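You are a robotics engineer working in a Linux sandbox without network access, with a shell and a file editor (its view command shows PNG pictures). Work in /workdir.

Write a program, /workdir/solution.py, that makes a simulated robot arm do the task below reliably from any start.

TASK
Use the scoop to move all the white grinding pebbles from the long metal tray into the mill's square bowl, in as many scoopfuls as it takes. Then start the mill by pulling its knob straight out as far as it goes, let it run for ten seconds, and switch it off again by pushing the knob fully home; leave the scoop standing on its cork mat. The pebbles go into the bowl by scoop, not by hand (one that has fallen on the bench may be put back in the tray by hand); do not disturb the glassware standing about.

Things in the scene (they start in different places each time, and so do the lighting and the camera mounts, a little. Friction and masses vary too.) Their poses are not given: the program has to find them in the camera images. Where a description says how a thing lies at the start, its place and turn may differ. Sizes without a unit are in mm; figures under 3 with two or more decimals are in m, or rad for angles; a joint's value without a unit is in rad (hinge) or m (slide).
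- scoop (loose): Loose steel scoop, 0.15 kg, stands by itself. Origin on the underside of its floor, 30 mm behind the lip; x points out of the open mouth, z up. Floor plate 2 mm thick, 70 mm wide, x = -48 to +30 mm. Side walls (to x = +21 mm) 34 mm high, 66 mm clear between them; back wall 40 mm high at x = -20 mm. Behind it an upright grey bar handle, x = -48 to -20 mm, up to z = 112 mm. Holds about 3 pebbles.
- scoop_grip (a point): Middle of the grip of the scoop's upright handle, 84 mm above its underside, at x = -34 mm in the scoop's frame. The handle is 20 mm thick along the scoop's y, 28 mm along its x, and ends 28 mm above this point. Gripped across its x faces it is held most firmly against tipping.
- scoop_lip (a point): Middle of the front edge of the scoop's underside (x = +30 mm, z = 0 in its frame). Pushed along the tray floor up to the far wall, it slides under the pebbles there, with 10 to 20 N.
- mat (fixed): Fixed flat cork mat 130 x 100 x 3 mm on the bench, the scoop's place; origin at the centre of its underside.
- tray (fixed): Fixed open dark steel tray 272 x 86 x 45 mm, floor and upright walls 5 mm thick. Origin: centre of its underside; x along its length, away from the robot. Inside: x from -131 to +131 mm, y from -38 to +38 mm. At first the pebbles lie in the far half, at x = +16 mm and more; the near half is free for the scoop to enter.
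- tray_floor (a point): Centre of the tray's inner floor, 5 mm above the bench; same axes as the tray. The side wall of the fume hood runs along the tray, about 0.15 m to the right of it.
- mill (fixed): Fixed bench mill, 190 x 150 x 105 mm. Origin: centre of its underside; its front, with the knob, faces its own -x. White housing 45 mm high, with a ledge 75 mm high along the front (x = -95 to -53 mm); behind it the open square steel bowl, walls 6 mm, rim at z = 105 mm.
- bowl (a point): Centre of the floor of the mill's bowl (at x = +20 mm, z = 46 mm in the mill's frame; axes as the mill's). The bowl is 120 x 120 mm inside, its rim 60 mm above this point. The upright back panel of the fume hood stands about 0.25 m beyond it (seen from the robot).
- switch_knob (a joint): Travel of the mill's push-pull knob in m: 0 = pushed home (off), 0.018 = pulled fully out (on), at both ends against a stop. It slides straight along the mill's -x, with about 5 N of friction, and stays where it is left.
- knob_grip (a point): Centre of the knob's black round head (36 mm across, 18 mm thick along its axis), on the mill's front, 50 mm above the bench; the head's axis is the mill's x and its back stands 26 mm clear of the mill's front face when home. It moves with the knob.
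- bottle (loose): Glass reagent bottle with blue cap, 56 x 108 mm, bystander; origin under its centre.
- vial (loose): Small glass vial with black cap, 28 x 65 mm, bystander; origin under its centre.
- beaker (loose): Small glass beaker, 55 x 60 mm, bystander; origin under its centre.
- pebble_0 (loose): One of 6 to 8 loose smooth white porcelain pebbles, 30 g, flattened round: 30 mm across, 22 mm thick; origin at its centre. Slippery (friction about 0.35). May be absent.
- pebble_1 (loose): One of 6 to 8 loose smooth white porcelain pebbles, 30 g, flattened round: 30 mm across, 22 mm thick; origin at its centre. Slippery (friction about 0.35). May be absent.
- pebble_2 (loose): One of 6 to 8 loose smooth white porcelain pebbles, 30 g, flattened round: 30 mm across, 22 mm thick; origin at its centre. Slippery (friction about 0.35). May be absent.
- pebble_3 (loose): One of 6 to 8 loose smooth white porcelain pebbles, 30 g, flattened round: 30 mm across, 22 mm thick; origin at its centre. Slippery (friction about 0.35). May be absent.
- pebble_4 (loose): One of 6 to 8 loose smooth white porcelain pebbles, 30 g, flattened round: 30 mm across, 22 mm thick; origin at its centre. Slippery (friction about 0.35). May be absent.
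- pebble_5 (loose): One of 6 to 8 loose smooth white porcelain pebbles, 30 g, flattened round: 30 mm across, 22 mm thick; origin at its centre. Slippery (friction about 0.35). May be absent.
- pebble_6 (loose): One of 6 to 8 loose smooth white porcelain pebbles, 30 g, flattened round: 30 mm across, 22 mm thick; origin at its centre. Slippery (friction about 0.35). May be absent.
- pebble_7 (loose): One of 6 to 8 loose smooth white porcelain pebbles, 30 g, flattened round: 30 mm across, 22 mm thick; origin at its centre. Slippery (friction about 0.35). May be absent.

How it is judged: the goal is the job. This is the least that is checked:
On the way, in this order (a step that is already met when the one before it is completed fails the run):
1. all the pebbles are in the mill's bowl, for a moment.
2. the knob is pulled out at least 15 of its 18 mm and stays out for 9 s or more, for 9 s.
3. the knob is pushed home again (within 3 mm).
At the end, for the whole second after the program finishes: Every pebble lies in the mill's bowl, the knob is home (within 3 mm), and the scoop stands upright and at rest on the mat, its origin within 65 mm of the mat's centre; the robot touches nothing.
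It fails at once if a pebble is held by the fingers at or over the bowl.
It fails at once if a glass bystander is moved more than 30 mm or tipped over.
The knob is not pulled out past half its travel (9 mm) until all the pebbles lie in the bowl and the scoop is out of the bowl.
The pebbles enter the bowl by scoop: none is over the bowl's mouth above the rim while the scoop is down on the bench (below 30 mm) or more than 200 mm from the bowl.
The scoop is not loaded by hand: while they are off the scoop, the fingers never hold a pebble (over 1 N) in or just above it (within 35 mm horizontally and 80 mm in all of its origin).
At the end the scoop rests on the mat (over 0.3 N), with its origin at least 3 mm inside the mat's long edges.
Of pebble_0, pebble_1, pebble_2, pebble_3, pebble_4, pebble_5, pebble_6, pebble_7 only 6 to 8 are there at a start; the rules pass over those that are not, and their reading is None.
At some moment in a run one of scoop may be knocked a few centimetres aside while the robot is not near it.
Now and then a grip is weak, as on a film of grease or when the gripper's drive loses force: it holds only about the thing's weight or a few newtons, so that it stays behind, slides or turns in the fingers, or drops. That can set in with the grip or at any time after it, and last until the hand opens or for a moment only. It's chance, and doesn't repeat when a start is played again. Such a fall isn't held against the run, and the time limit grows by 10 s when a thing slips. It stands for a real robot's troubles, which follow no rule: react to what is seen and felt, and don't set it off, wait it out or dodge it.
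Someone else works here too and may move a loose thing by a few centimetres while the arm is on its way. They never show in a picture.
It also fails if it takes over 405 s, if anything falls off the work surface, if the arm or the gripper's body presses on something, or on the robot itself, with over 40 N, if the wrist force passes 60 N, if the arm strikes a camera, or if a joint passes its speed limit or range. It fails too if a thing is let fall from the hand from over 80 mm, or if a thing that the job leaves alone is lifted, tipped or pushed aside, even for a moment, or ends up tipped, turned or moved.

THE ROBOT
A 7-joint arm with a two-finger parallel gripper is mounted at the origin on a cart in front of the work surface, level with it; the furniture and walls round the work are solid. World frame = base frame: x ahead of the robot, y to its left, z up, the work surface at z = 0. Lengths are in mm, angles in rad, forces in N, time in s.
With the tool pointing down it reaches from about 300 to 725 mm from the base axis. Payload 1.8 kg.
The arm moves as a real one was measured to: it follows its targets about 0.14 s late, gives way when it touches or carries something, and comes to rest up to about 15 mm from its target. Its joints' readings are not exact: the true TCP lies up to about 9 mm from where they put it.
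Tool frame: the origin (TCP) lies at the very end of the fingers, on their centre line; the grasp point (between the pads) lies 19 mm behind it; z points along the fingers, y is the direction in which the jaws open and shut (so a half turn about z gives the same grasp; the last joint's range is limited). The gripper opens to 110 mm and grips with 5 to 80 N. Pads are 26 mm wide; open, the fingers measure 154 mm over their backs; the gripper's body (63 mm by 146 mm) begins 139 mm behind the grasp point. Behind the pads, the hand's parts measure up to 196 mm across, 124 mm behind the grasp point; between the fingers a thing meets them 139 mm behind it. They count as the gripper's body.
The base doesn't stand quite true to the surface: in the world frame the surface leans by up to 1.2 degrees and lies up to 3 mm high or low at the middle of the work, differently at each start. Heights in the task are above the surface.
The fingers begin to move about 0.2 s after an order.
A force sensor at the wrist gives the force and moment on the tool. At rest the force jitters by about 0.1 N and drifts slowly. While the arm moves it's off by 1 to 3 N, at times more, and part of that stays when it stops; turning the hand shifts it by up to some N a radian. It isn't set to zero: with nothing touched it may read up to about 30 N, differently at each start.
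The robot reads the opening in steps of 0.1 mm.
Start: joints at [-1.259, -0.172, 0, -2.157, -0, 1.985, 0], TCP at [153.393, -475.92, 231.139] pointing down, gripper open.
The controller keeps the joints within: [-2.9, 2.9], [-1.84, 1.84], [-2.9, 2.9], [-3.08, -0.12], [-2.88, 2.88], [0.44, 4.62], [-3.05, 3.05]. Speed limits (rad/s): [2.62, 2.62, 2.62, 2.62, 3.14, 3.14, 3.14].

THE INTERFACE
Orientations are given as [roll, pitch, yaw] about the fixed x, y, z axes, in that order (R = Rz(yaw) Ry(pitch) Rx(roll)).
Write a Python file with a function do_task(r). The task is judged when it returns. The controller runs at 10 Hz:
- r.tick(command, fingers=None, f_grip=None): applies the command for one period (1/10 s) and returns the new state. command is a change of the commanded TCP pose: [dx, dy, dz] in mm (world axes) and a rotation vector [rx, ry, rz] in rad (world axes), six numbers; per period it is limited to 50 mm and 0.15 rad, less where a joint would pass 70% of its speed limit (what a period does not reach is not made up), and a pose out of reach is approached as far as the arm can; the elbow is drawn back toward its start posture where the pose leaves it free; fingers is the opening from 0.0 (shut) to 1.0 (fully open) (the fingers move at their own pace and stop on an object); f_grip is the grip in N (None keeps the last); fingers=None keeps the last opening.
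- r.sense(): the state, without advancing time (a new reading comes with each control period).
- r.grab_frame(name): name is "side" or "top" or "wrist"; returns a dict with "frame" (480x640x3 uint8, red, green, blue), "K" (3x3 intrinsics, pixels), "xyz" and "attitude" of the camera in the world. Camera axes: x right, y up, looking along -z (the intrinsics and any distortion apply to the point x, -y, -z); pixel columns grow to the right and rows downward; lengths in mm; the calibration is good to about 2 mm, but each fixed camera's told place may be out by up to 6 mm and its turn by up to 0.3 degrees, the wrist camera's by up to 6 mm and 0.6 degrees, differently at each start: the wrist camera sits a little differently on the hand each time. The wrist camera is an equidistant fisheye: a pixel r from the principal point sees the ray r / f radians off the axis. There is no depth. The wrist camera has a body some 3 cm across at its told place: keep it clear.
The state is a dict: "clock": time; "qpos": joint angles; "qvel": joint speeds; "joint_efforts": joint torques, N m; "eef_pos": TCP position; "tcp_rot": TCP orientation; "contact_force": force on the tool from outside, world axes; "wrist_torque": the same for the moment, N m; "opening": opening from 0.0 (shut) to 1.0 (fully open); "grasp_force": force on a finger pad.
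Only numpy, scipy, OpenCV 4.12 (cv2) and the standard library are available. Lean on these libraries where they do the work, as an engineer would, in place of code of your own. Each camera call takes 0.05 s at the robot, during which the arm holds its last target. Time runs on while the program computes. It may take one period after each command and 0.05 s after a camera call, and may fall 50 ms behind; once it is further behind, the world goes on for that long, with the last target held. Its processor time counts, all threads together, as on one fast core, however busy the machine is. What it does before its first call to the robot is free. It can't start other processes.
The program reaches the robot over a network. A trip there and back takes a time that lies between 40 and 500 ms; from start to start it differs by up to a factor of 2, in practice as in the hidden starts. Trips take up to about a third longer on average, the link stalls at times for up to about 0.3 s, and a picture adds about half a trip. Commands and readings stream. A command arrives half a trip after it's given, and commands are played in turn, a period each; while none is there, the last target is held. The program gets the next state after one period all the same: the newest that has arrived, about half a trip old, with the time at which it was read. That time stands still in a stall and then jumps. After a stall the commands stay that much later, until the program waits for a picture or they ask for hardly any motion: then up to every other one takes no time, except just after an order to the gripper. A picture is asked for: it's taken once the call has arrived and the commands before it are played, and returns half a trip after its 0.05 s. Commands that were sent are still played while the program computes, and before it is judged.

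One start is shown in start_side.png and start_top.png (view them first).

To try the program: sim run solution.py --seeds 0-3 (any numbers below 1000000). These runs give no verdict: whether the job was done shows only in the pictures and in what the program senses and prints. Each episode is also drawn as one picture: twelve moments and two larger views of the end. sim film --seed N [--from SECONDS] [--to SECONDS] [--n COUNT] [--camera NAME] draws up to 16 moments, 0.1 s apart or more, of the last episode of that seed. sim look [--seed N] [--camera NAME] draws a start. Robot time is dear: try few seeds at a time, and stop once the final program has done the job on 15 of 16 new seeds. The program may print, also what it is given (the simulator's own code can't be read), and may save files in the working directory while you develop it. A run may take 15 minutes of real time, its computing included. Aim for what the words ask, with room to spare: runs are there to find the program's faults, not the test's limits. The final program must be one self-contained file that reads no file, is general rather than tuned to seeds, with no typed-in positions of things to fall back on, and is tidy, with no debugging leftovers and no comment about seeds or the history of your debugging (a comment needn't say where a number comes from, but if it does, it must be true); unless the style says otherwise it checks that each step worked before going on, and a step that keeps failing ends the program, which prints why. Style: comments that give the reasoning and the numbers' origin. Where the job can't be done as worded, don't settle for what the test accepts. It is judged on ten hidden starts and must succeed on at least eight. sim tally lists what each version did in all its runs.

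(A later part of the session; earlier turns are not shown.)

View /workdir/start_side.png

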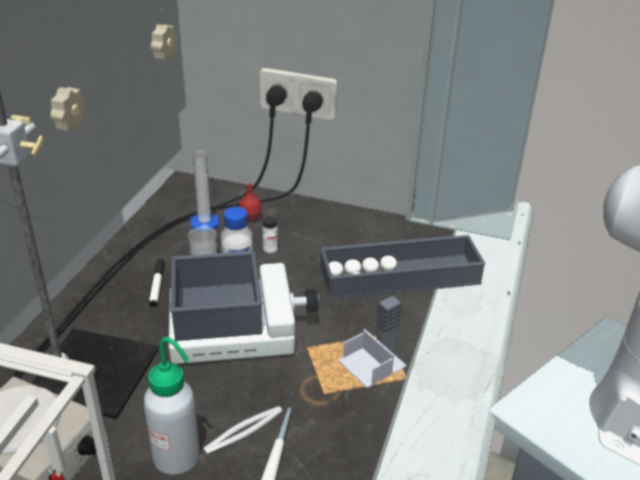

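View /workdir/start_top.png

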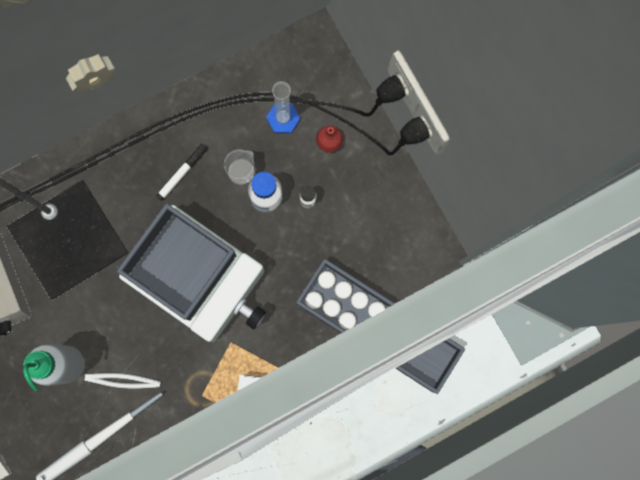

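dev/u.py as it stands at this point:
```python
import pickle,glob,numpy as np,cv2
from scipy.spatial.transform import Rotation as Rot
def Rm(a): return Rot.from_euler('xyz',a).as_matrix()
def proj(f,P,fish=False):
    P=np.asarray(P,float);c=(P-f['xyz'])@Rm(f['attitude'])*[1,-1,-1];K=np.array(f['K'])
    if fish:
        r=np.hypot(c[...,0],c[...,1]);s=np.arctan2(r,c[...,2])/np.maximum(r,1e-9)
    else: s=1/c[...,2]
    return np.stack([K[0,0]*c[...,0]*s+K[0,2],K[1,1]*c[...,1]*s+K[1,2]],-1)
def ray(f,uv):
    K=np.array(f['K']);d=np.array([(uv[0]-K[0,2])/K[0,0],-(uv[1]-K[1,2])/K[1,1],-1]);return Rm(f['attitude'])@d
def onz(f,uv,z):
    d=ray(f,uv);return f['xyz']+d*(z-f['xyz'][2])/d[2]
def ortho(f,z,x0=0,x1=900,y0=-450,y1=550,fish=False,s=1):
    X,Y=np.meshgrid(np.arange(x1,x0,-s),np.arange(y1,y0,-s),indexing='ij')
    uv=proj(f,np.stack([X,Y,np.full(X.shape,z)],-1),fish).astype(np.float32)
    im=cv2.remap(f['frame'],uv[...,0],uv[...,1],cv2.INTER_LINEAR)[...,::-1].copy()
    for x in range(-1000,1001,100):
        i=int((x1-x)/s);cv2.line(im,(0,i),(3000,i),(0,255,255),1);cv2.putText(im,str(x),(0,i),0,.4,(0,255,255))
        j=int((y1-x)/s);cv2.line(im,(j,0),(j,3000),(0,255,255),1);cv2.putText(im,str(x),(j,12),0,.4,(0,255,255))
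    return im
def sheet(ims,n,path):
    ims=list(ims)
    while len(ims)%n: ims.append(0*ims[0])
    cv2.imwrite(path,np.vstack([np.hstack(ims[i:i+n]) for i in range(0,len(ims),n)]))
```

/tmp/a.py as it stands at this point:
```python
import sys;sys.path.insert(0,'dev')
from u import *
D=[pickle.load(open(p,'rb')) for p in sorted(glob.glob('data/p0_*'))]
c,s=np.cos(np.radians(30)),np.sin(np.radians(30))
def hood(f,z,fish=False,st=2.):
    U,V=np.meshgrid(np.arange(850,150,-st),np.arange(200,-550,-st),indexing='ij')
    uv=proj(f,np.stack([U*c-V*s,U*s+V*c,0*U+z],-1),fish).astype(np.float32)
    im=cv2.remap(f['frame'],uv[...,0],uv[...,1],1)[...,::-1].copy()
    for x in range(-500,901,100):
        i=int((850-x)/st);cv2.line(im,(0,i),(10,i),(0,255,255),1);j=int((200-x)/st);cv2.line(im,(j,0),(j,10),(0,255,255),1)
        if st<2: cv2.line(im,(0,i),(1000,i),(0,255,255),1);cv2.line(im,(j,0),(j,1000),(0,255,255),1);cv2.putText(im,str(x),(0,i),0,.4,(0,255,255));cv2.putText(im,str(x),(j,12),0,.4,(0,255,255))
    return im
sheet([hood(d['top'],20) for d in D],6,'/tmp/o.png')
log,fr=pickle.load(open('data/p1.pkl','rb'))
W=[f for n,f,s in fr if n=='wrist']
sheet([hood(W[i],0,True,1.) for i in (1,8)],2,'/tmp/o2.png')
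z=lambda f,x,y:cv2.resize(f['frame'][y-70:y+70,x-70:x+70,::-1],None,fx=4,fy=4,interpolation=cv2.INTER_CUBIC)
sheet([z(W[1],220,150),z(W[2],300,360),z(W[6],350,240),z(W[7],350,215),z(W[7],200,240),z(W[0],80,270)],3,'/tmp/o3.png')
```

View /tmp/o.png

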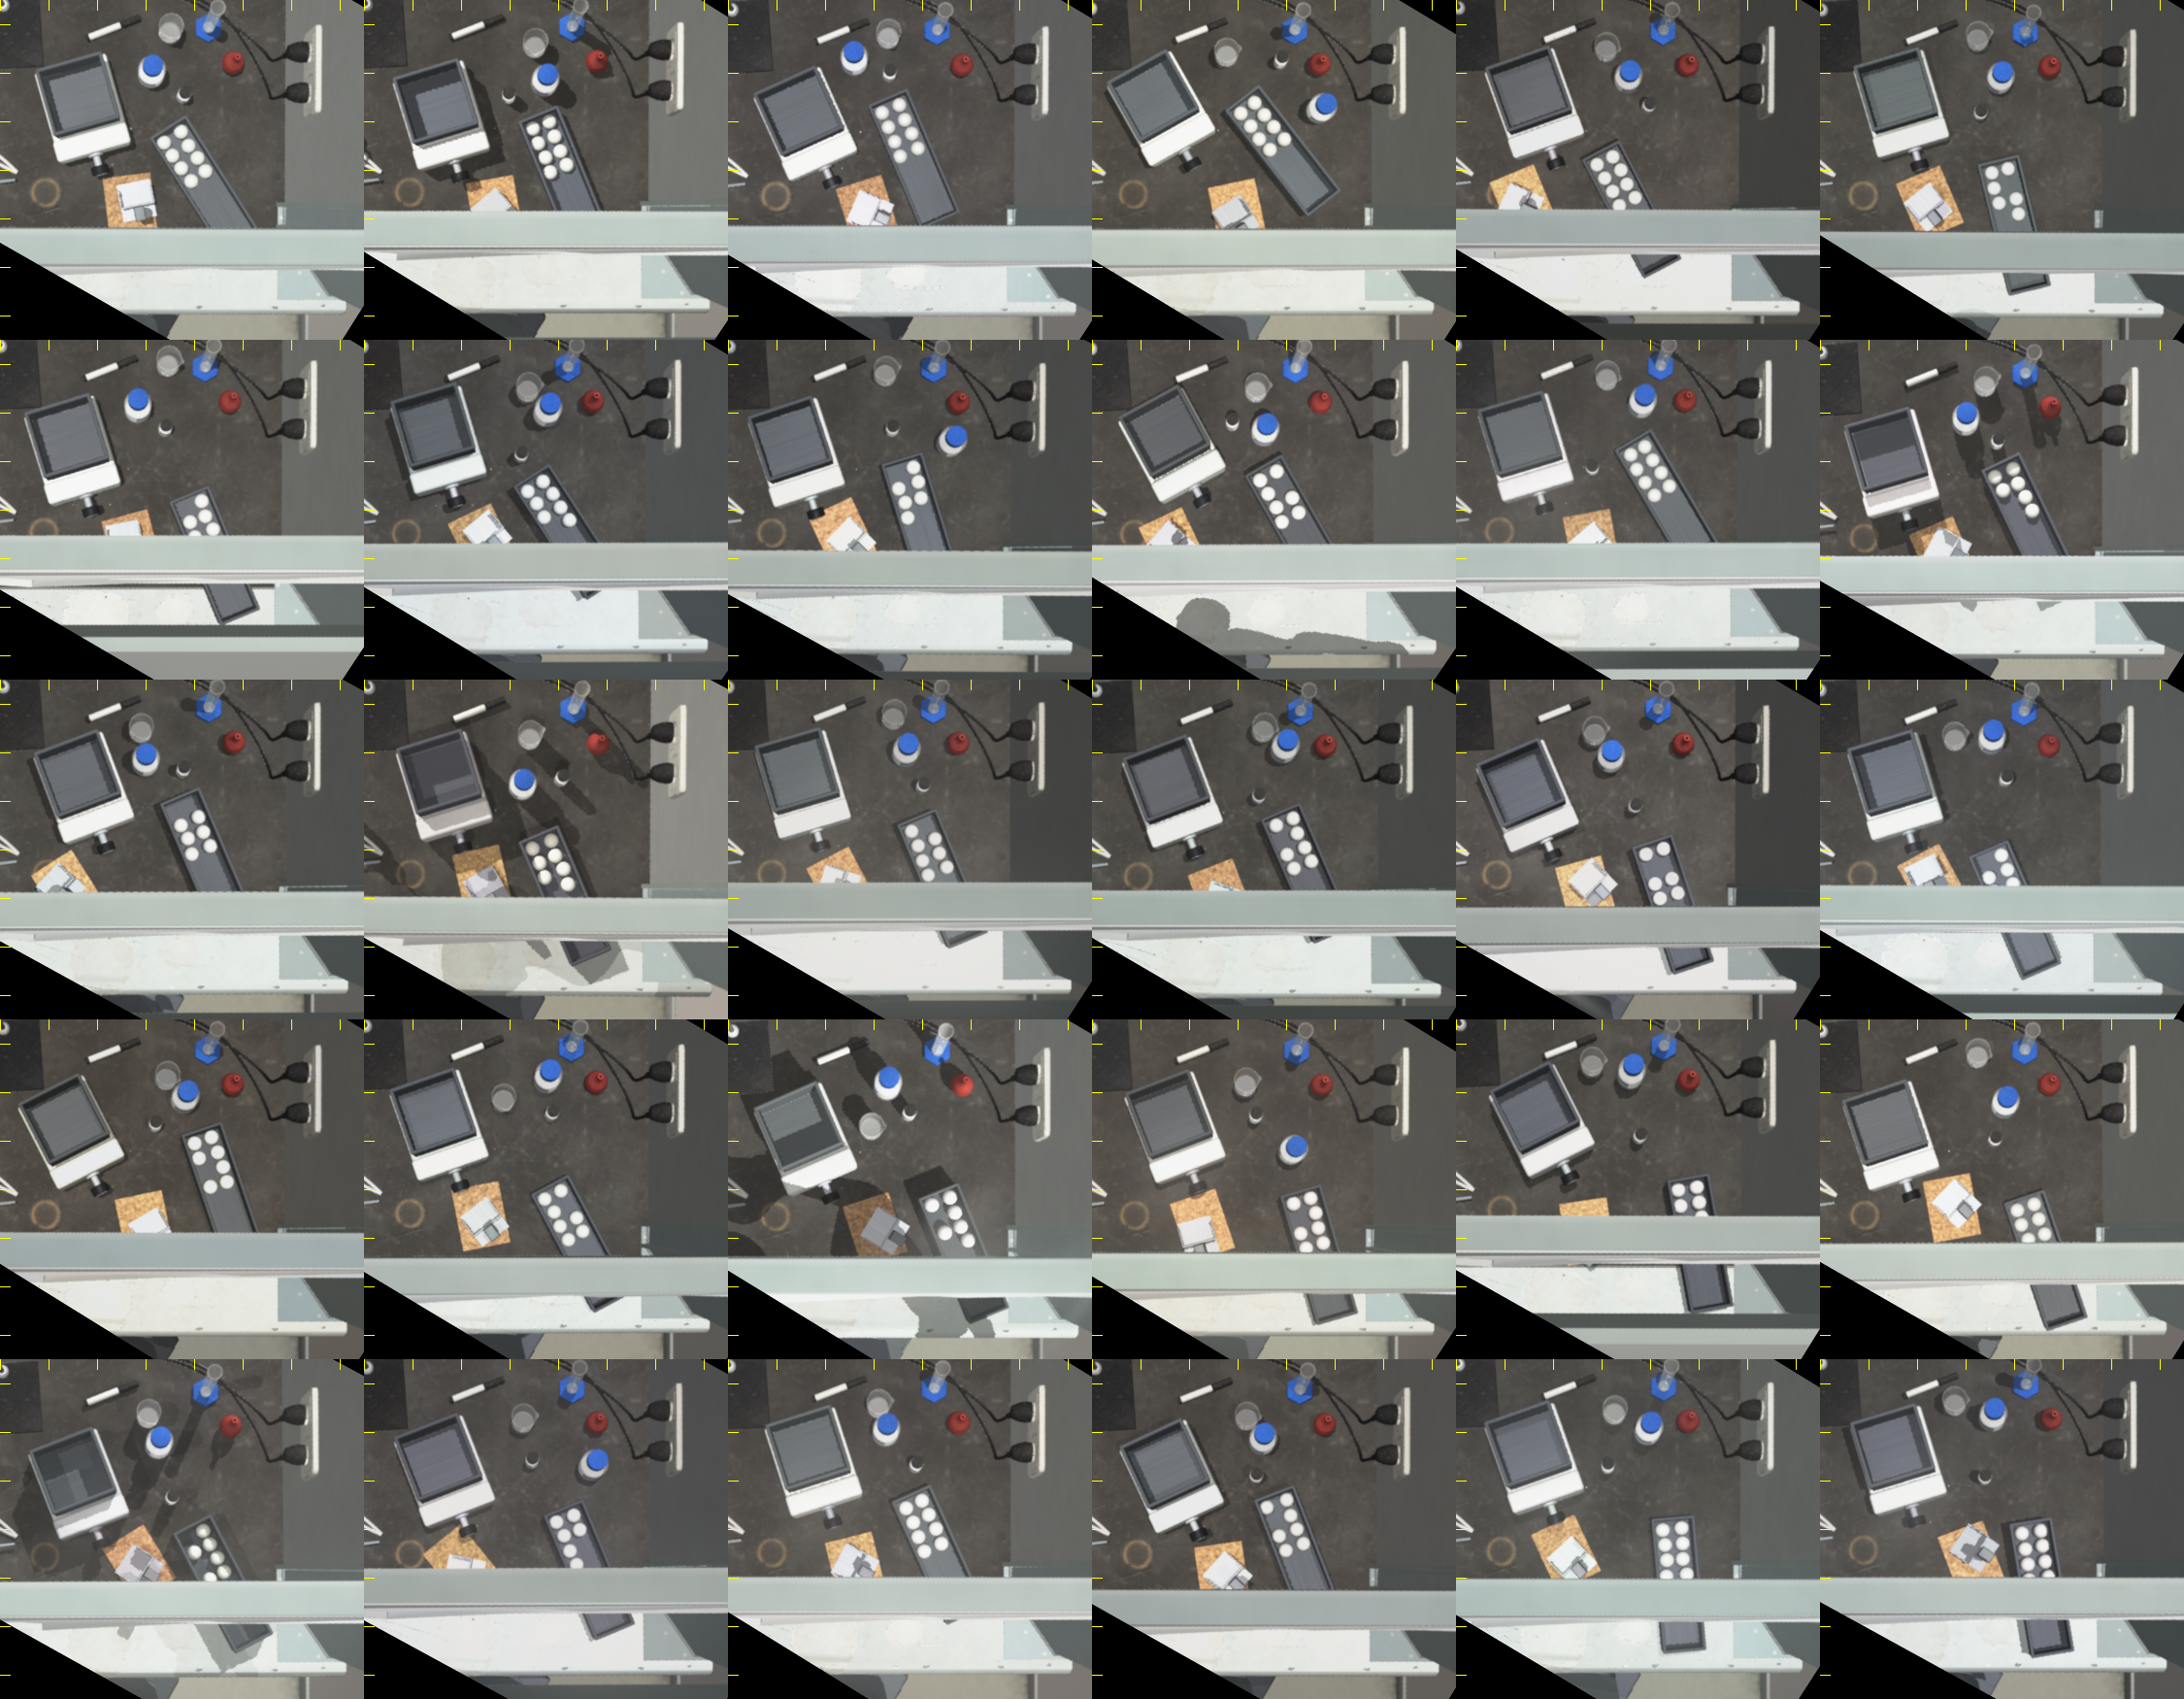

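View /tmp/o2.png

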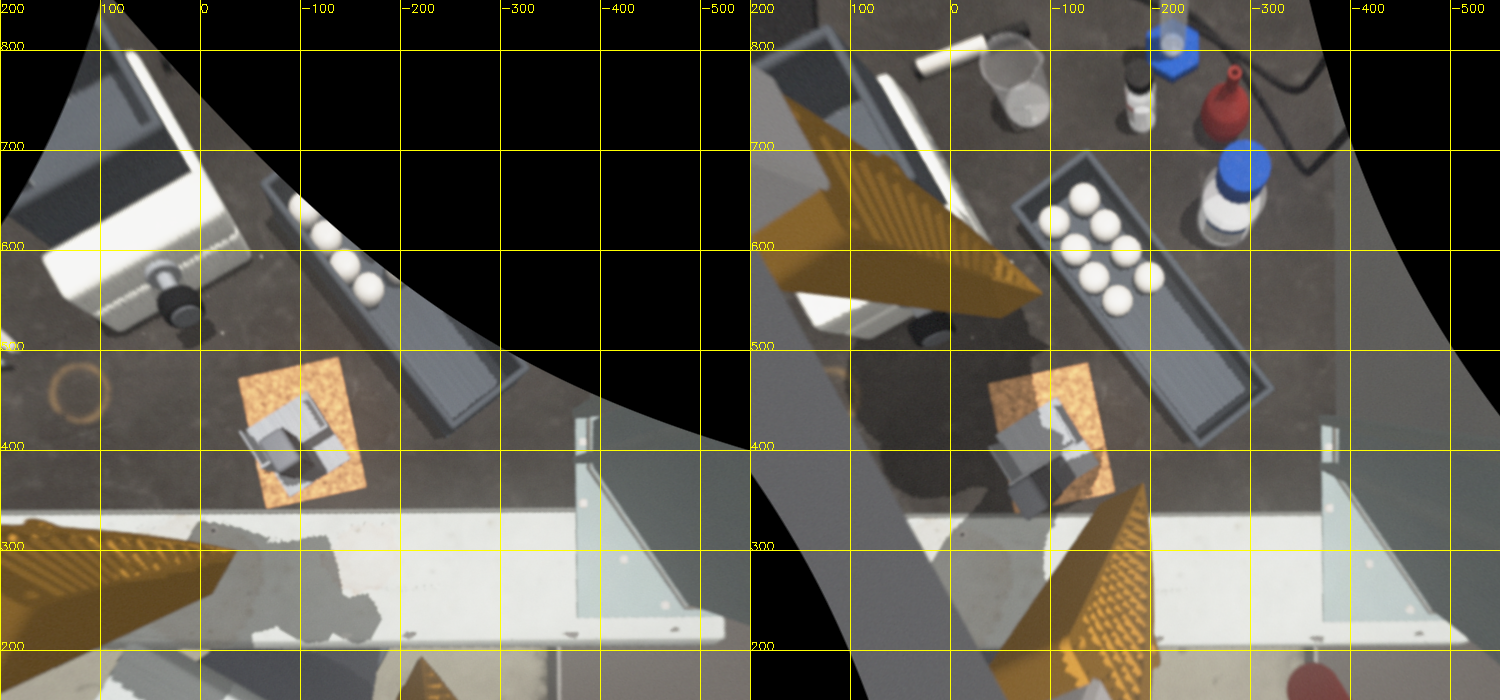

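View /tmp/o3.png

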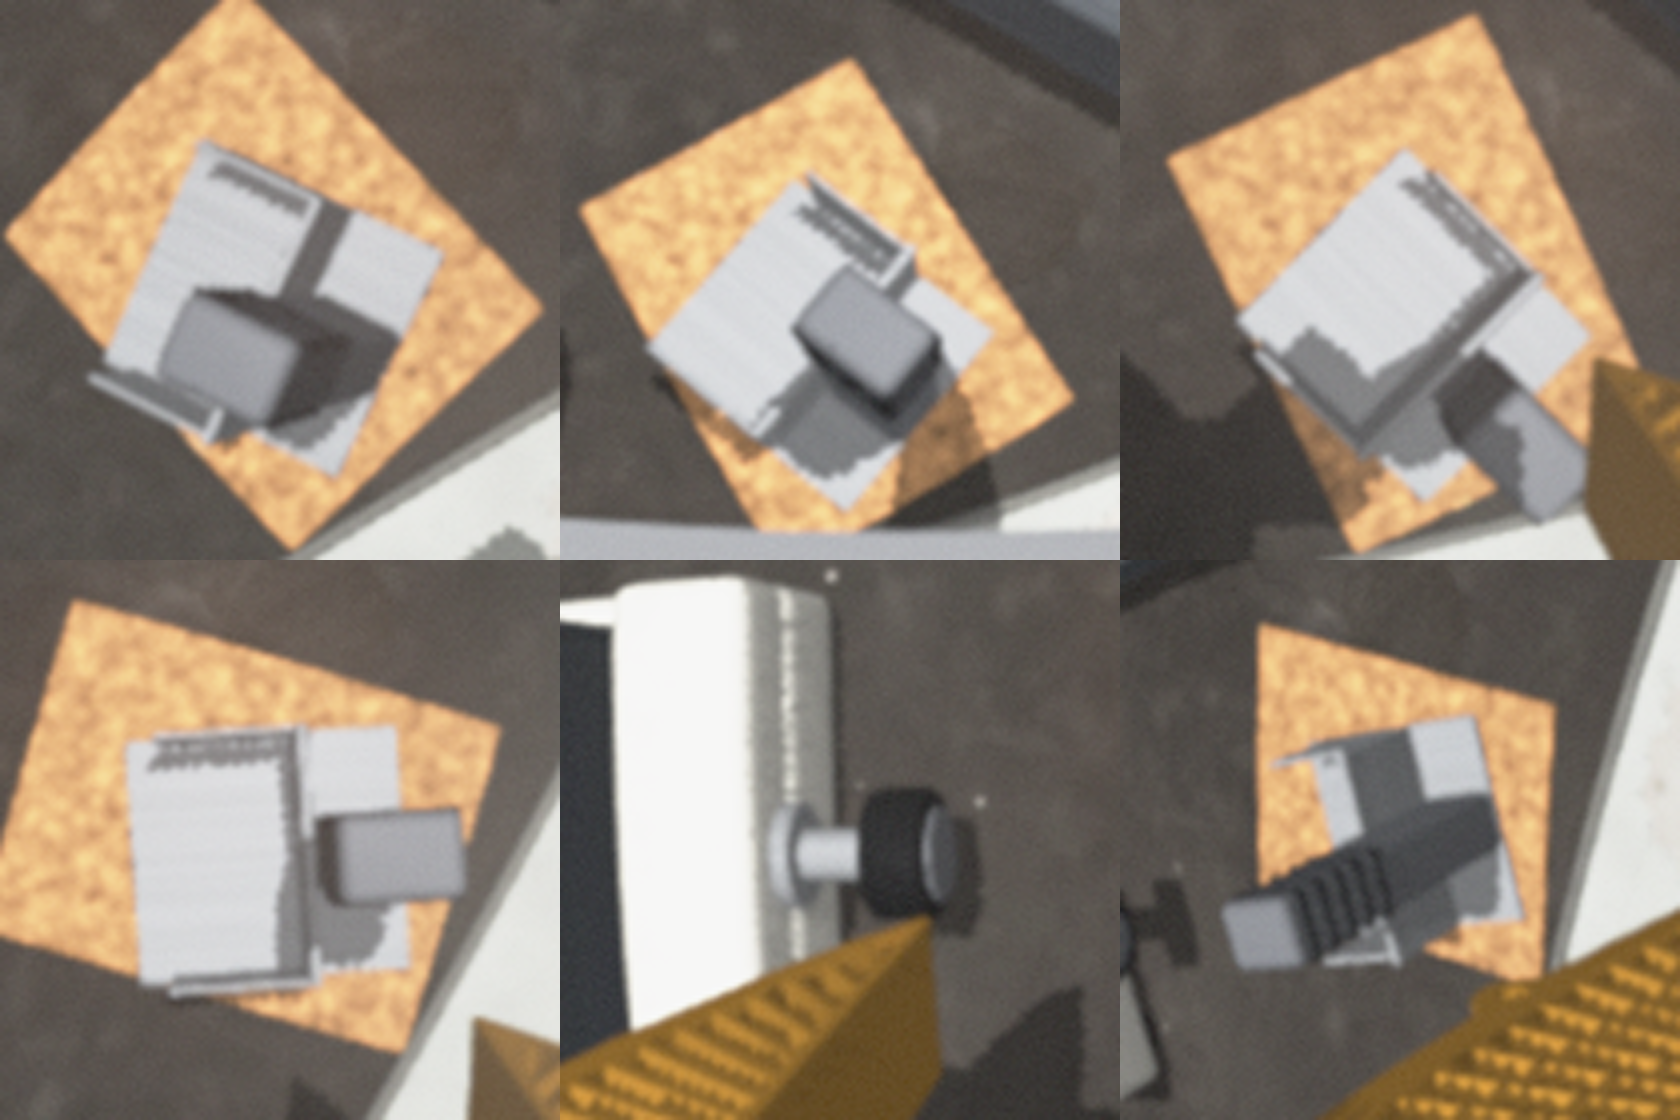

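```bash
cd /workdir; python3 -c "import matplotlib; print(matplotlib.__version__)"; cat >> dev/u.py <<'E'
def plot(series,path,W=1600,H=220):
    out=[]
    for name,t,Y in series:
        Y=np.asarray(Y,float).reshape(len(t),-1);im=np.full((H,W,3),255,np.uint8);lo,hi=np.nanmin(Y),np.nanmax(Y)+1e-9;t=np.asarray(t)
        fy=lambda y:(H-10-(y-lo)/(hi-lo)*(H-20));fx=lambda x:60+(x-t[0])/(t[-1]-t[0])*(W-70)
        for v in np.linspace(lo,hi,5): cv2.line(im,(60,int(fy(v))),(W,int(fy(v))),(225,)*3);cv2.putText(im,'%.3g'%v,(0,int(fy(v))+4),0,.4,0)
        st=max(1,int((t[-1]-t[0])/25))
        for v in range(int(t[0])+1,int(t[-1])+1,st): cv2.line(im,(int(fx(v)),0),(int(fx(v)),H),(225,)*3);cv2.putText(im,str(v),(int(fx(v)),H-2),0,.35,0)
        if lo<0<hi: cv2.line(im,(60,int(fy(0))),(W,int(fy(0))),(120,)*3)
        for k in range(Y.shape[1]): cv2.polylines(im,[np.c_[fx(t),fy(Y[:,k])].astype(np.int32)],False,[(0,0,220),(0,160,0),(220,0,0),(0,160,200),(200,0,200),(200,160,0),(0,0,0)][k],1,cv2.LINE_AA)
        cv2.putText(im,name,(70,14),0,.5,0);out.append(im)
    cv2.imwrite(path,np.vstack(out))
def fk(q):
    a=[0,0,0,82.5,-82.5,0,88];dd=[333,0,316,0,384,0,0];al=np.array([0,-1,1,1,-1,1,1])*np.pi/2
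    T=np.eye(4);out=[]
    for i in range(7):
        ca,sa,c,s=np.cos(al[i]),np.sin(al[i]),np.cos(q[i]),np.sin(q[i])
        T=T@np.array([[c,-s,0,a[i]],[s*ca,c*ca,-sa,-sa*dd[i]],[s*sa,c*sa,ca,ca*dd[i]],[0,0,0,1]]);out.append(T)
    return out
def jac(q):
    o=fk(q);p=o[-1][:3,3]+348.3*o[-1][:3,2]
    return np.array([np.r_[np.cross(T[:3,2],p-T[:3,3]),T[:3,2]] for T in o]).T
E
cat > /tmp/a.py <<'E'
import sys;sys.path.insert(0,'dev')
from u import *
log,fr=pickle.load(open('data/p1.pkl','rb'));log=log[:69]
for i,(p,rv,s) in enumerate(log): print(i,round(s['clock'],2),np.round(p,1),np.round(s['eef_pos'],1),np.round(s['qpos'],4),np.round(s['contact_force'],1))
E
python3 /tmp/a.py
```

```text
0 0.81 [ 153.  -474.   230.9] [ 153.4 -475.8  231.3] [-1.259  -0.1725  0.     -2.1573  0.      1.9851 -0.    ] [ 0.7 -4.4 -1.9]
1 0.88 [ 151.9 -468.5  229.9] [ 153.4 -475.8  231.3] [-1.259  -0.1725  0.     -2.1573 -0.      1.9851  0.    ] [ 0.7 -4.3 -2.1]
2 1.02 [ 150.1 -459.7  228.3] [ 153.4 -475.8  231.3] [-1.259  -0.1725  0.     -2.1573  0.      1.9851  0.    ] [ 0.8 -4.3 -1.9]
3 1.1 [ 147.8 -448.   226.1] [ 153.3 -475.7  231.2] [-1.259  -0.1725  0.     -2.1575  0.      1.9852  0.    ] [ 0.5 -4.6 -1.8]
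4 1.21 [ 144.9 -433.7  223.4] [ 153.  -474.7  230. ] [-1.259  -0.1725  0.     -2.1599 -0.      1.9851  0.    ] [ 0.9 -4.4 -2.1]
5 1.3 [ 141.7 -417.7  220.5] [ 152.3 -471.9  227.5] [-1.2590e+00 -1.7400e-01  3.0000e-04 -2.1670e+00 -0.0000e+00  1.9851e+00
 -0.0000e+00] [ 0.5 -5.1 -0.7]
6 1.4 [ 138.2 -400.5  217.3] [ 150.8 -465.3  223.9] [-1.2590e+00 -1.8400e-01  1.6000e-03 -2.1852e+00 -0.0000e+00  1.9851e+00
  0.0000e+00] [ 1.5 -4.8 -2.3]
7 1.47 [ 134.7 -382.9  214. ] [ 149.3 -458.6  221.7] [-1.2589 -0.1977  0.0031 -2.2042  0.      1.9852 -0.    ] [ 1.3 -4.2 -3. ]
8 1.6 [ 131.3 -365.7  210.8] [ 145.8 -441.3  218.4] [-1.2573 -0.2423  0.006  -2.2575  0.      1.9874 -0.    ] [-0.  -3.3 -3.4]
9 1.7 [ 128.  -349.6  207.8] [ 142.5 -425.4  216.4] [-1.2548 -0.288   0.0083 -2.3074  0.      1.9892 -0.    ] [-0.2 -5.4 -2.5]
10 1.82 [ 125.2 -335.4  205.2] [ 138.2 -404.8  214.1] [-1.251  -0.3496  0.0109 -2.3715 -0.      1.9901 -0.    ] [ 1.2 -3.4 -1.1]
11 1.88 [ 122.8 -323.6  203. ] [ 135.5 -392.7  212.5] [-1.2486 -0.387   0.0123 -2.4092  0.      1.9901  0.    ] [-0.  -3.4 -0.4]
12 1.97 [ 121.  -314.8  201.4] [ 132.2 -378.2  210.4] [-1.2454 -0.4336  0.014  -2.4552 -0.      1.9901 -0.    ] [ 0.5 -2.9 -1.5]
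13 2.11 [ 119.9 -309.4  200.3] [ 126.9 -355.9  206.5] [-1.24   -0.5094  0.0165 -2.528   0.      1.9901 -0.    ] [ 0.1 -3.5 -2.3]
14 2.2 [ 119.6 -307.6  200. ] [ 123.8 -343.3  203.9] [-1.2364 -0.5547  0.0178 -2.5701 -0.      1.9901  0.    ] [ 1.6 -3.1 -3.2]
15 2.32 [ 119.6 -307.6  200. ] [ 120.6 -330.2  201. ] [-1.2322 -0.6054  0.0189 -2.6157 -0.      1.99   -0.    ] [ 1.8 -3.6 -1.5]
16 2.42 [ 119.6 -307.6  200. ] [ 118.4 -321.7  199.2] [-1.2292 -0.6402  0.0193 -2.6455 -0.      1.9892  0.    ] [ 0.8 -4.5 -1.6]
17 2.51 [ 119.6 -307.6  200. ] [ 117.  -316.6  198.2] [-1.2273 -0.6633  0.0193 -2.6643 -0.      1.9885  0.    ] [ 0.4 -3.1 -1.8]
18 2.59 [ 119.6 -307.6  200. ] [ 116.2 -314.1  197.9] [-1.2265 -0.6761  0.0193 -2.6743  0.      1.9885 -0.    ] [ 0.8 -3.4 -2.1]
19 2.71 [ 119.6 -307.6  200. ] [ 115.8 -312.8  197.8] [-1.2262 -0.6831  0.0193 -2.6794  0.      1.9885  0.    ] [ 0.7 -4.5 -1.8]
20 2.82 [ 119.6 -307.6  200. ] [ 115.8 -312.8  197.8] [-1.2262 -0.6834  0.0193 -2.6797  0.      1.9885  0.    ] [ 0.5 -4.5 -1.9]
21 2.91 [ 119.6 -307.6  200. ] [ 115.8 -312.8  197.8] [-1.2262 -0.6834  0.0193 -2.6797  0.      1.9885  0.    ] [ 0.6 -4.4 -2.1]
22 3.0 [ 119.6 -307.6  200. ] [ 115.9 -312.7  197.8] [-1.2261 -0.6834  0.0193 -2.6797  0.      1.9885  0.    ] [ 0.4 -4.4 -1.9]
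23 3.1 [ 121.2 -306.2  200. ] [ 115.9 -312.7  197.8] [-1.2258 -0.6834  0.0193 -2.6797 -0.      1.9885 -0.    ] [ 0.5 -4.3 -1.9]
24 3.21 [ 126.2 -302.3  200. ] [ 116.  -312.7  197.8] [-1.2255 -0.6834  0.0193 -2.6797 -0.      1.9885  0.    ] [ 1.  -4.4 -2.5]
25 3.31 [ 134.2 -296.   200. ] [ 116.1 -312.6  197.8] [-1.2252 -0.6834  0.0193 -2.6797 -0.      1.9885 -0.    ] [ 0.6 -4.1 -2.2]
26 3.41 [ 144.9 -287.5  200. ] [ 116.6 -312.5  197.8] [-1.2237 -0.6834  0.0193 -2.6797 -0.      1.9885  0.    ] [ 0.7 -4.7 -1.8]
27 3.5 [ 157.8 -277.3  200. ] [ 118.2 -311.7  197.6] [-1.2184e+00 -6.8340e-01  1.9300e-02 -2.6800e+00 -0.0000e+00  1.9885e+00
 -7.0000e-04] [ 0.1 -4.3 -2.2]
28 3.61 [ 172.4 -265.7  200. ] [ 122.5 -309.1  197.2] [-1.2051e+00 -6.8420e-01  2.1500e-02 -2.6813e+00  6.0000e-04  1.9874e+00
 -4.3000e-03] [ 0.1 -4.7 -3.1]
29 3.7 [ 188.  -253.3  200. ] [ 129.5 -304.4  196.8] [-1.1877 -0.6876  0.0281 -2.684   0.0057  1.9844 -0.0103] [-0.2 -5.4 -3.1]
30 3.81 [ 204.  -240.6  200. ] [ 141.7 -295.9  196.6] [-1.1592 -0.6957  0.0417 -2.6889  0.0162  1.9795 -0.0188] [ 0.6 -5.3 -2.1]
31 3.91 [ 219.6 -228.2  200. ] [ 155.6 -285.7  196.8] [-1.1257 -0.7059  0.0581 -2.6943  0.0286  1.9744 -0.0271] [-1.5 -4.5 -2.9]
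32 4.01 [ 234.2 -216.6  200. ] [ 171.1 -274.   197.2] [-1.0867 -0.7165  0.0767 -2.6995  0.0422  1.9701 -0.0356] [-0.2 -3.5 -3.5]
33 4.09 [ 247.1 -206.4  200. ] [ 184.7 -263.5  197.5] [-1.0513 -0.724   0.0927 -2.7028  0.0539  1.9676 -0.0429] [ 0.9 -4.4 -2.4]
34 4.21 [ 257.8 -197.9  200. ] [ 203.8 -248.4  197.8] [-0.9996 -0.7303  0.1147 -2.705   0.0696  1.9665 -0.0528] [ 1.7 -4.9 -1.8]
35 4.3 [ 265.8 -191.6  200. ] [ 217.9 -236.3  197.7] [-0.9589 -0.7312  0.1306 -2.705   0.0806  1.9665 -0.06  ] [ 2.7 -4.2 -2.2]
36 4.41 [ 270.7 -187.7  200. ] [ 232.3 -222.2  197.1] [-0.9133 -0.7313  0.1469 -2.705   0.0915  1.9665 -0.0679] [ 0.7 -3.7 -0.1]
37 4.52 [ 272.4 -186.3  200. ] [ 243.9 -209.4  196.7] [-0.8724 -0.7313  0.1596 -2.705   0.0992  1.9665 -0.0745] [ 2.4 -3.1 -1.3]
38 4.61 [ 272.4 -186.3  200. ] [ 251.5 -200.8  196.5] [-0.8434 -0.7313  0.1668 -2.705   0.1028  1.9677 -0.0783] [ 2.3 -3.9 -1.4]
39 4.7 [ 272.4 -186.3  200. ] [ 257.4 -194.7  196.6] [-0.8198 -0.7313  0.1705 -2.705   0.1041  1.9704 -0.0815] [ 2.1 -4.7 -2.8]
40 4.8 [ 272.4 -186.3  200. ] [ 261.9 -190.3  196.8] [-0.8004 -0.7313  0.1709 -2.705   0.1041  1.9731 -0.083 ] [ 1.3 -3.6 -1.6]
41 4.92 [ 272.4 -186.3  200. ] [ 264.6 -187.5  197. ] [-0.7883 -0.7313  0.171  -2.705   0.1041  1.9748 -0.083 ] [ 1.  -3.7 -2.2]
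42 5.02 [ 272.4 -186.3  200. ] [ 265.5 -186.6  197. ] [-0.7839 -0.7313  0.17   -2.705   0.1041  1.9753 -0.083 ] [ 0.9 -4.1 -1.8]
43 5.07 [ 272.4 -186.3  200. ] [ 265.8 -186.3  197.1] [-0.7821 -0.7313  0.1683 -2.705   0.1041  1.9755 -0.083 ] [ 0.8 -4.2 -1.9]
44 5.2 [ 272.4 -186.3  200. ] [ 266.4 -185.7  197.4] [-0.7761 -0.7313  0.1611 -2.705   0.1041  1.9756 -0.083 ] [ 0.8 -3.9 -1.9]
45 5.3 [ 272.4 -186.3  200. ] [ 266.9 -185.1  197.6] [-0.7707 -0.7313  0.1548 -2.705   0.1041  1.9757 -0.083 ] [ 0.9 -4.3 -1.9]
46 5.87 [ 273.  -184.3  200. ] [ 269.2 -182.4  198.4] [-0.7465 -0.7313  0.1307 -2.705   0.102   1.9757 -0.083 ] [ 1.1 -4.  -1.9]
47 5.96 [ 274.9 -178.3  200. ] [ 269.2 -182.3  198.5] [-0.7464 -0.7313  0.1306 -2.705   0.102   1.9757 -0.083 ] [ 0.9 -4.1 -1.9]
48 6.07 [ 277.9 -168.5  200. ] [ 269.2 -182.3  198.5] [-0.7463 -0.7313  0.1306 -2.705   0.1019  1.9757 -0.083 ] [ 0.8 -4.2 -2. ]
49 6.14 [ 281.9 -155.5  200. ] [ 269.4 -182.1  198.5] [-0.7445 -0.7313  0.1301 -2.705   0.1012  1.9757 -0.083 ] [ 0.6 -4.1 -2. ]
50 6.27 [ 286.8 -139.7  200. ] [ 271.2 -179.3  198.5] [-0.7334 -0.7313  0.1292 -2.705   0.1007  1.9757 -0.083 ] [ 0.5 -4.4 -1.3]
51 6.37 [ 292.3 -122.   200. ] [ 274.6 -174.   198.5] [-0.7142 -0.7313  0.1292 -2.705   0.1007  1.9757 -0.083 ] [ 0.2 -4.2 -2.8]
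52 6.47 [ 298.2 -102.9  200. ] [ 279.3 -166.5  198.5] [-0.6869 -0.7313  0.1293 -2.705   0.1007  1.9757 -0.083 ] [ 0.6 -4.7 -2.5]
53 6.56 [304.2 -83.4 200. ] [ 284.2 -156.8  198.3] [-0.6548 -0.7313  0.1315 -2.705   0.1007  1.9743 -0.0837] [ 0.4 -3.9 -1.5]
54 6.66 [310.1 -64.4 200. ] [ 289.7 -143.4  197.7] [-0.6141 -0.7313  0.1394 -2.705   0.1007  1.9707 -0.0859] [ 0.4 -5.3 -2.4]
55 6.77 [315.6 -46.6 200. ] [ 296.  -126.6  197. ] [-0.5665 -0.7313  0.1522 -2.705   0.1023  1.9672 -0.0886] [ 0.7 -4.9 -1.5]
56 6.86 [320.5 -30.8 200. ] [ 301.9 -109.9  196.6] [-0.5242 -0.732   0.1653 -2.705   0.1096  1.9652 -0.0938] [ 1.4 -2.6 -2.5]
57 6.92 [324.5 -17.8 200. ] [305.7 -98.6 196.4] [-0.4964 -0.7327  0.1741 -2.705   0.1155  1.9647 -0.0974] [-0.9 -3.  -2.7]
58 7.06 [327.5  -8.1 200. ] [313.5 -70.9 195.8] [-0.4286 -0.7336  0.195  -2.705   0.1293  1.9647 -0.1055] [ 1.4 -3.8 -2.6]
59 7.17 [329.4  -2.  200. ] [317.3 -51.1 195.1] [-0.3796 -0.7336  0.2084 -2.705   0.1376  1.9647 -0.1107] [ 0.4 -1.7 -2.3]
60 7.26 [330.   0. 200.] [319.3 -36.6 194.7] [-0.342  -0.7336  0.2169 -2.705   0.1422  1.9647 -0.1144] [ 1.1 -4.1 -2.5]
61 7.35 [330.   0. 200.] [320.8 -24.7 194.7] [-0.3093 -0.7336  0.2223 -2.7046  0.1444  1.9654 -0.117 ] [-0.5 -3.8 -1.7]
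62 7.42 [330.   0. 200.] [322.1 -17.2 195. ] [-0.2867 -0.7336  0.2242 -2.7039  0.1446  1.967  -0.1182] [ 0.9 -3.1 -2. ]
63 7.55 [330.   0. 200.] [324.   -8.5 195.8] [-0.2594 -0.7336  0.2243 -2.7026  0.1446  1.9696 -0.1187] [ 0.6 -3.8 -1.9]
64 7.63 [330.   0. 200.] [324.7  -5.3 196.2] [-0.2492 -0.7336  0.2242 -2.7022  0.1446  1.9709 -0.1187] [ 0.7 -3.1 -2. ]
65 7.76 [330.   0. 200.] [325.1  -3.1 196.5] [-0.2402 -0.7336  0.2196 -2.7022  0.1446  1.9718 -0.1187] [ 1.1 -4.1 -1.4]
66 7.86 [330.   0. 200.] [325.3  -2.2 196.9] [-0.2339 -0.7336  0.2121 -2.7022  0.1446  1.9719 -0.1187] [ 0.8 -3.6 -2.1]
67 7.95 [330.   0. 200.] [325.5  -1.3 197.2] [-0.2276 -0.7336  0.2043 -2.7022  0.1446  1.972  -0.1187] [ 1.4 -3.7 -1.8]
68 8.05 [330.   0. 200.] [ 3.257e+02 -2.000e-01  1.976e+02] [-0.2201 -0.7336  0.196  -2.7022  0.1443  1.9721 -0.1187] [ 0.7 -3.2 -2.3]
Traceback (most recent call last):
  File "<string>", line 1, in <module>
    import matplotlib; print(matplotlib.__version__)
    ^^^^^^^^^^^^^^^^^
ModuleNotFoundError: No module named 'matplotlib'
```

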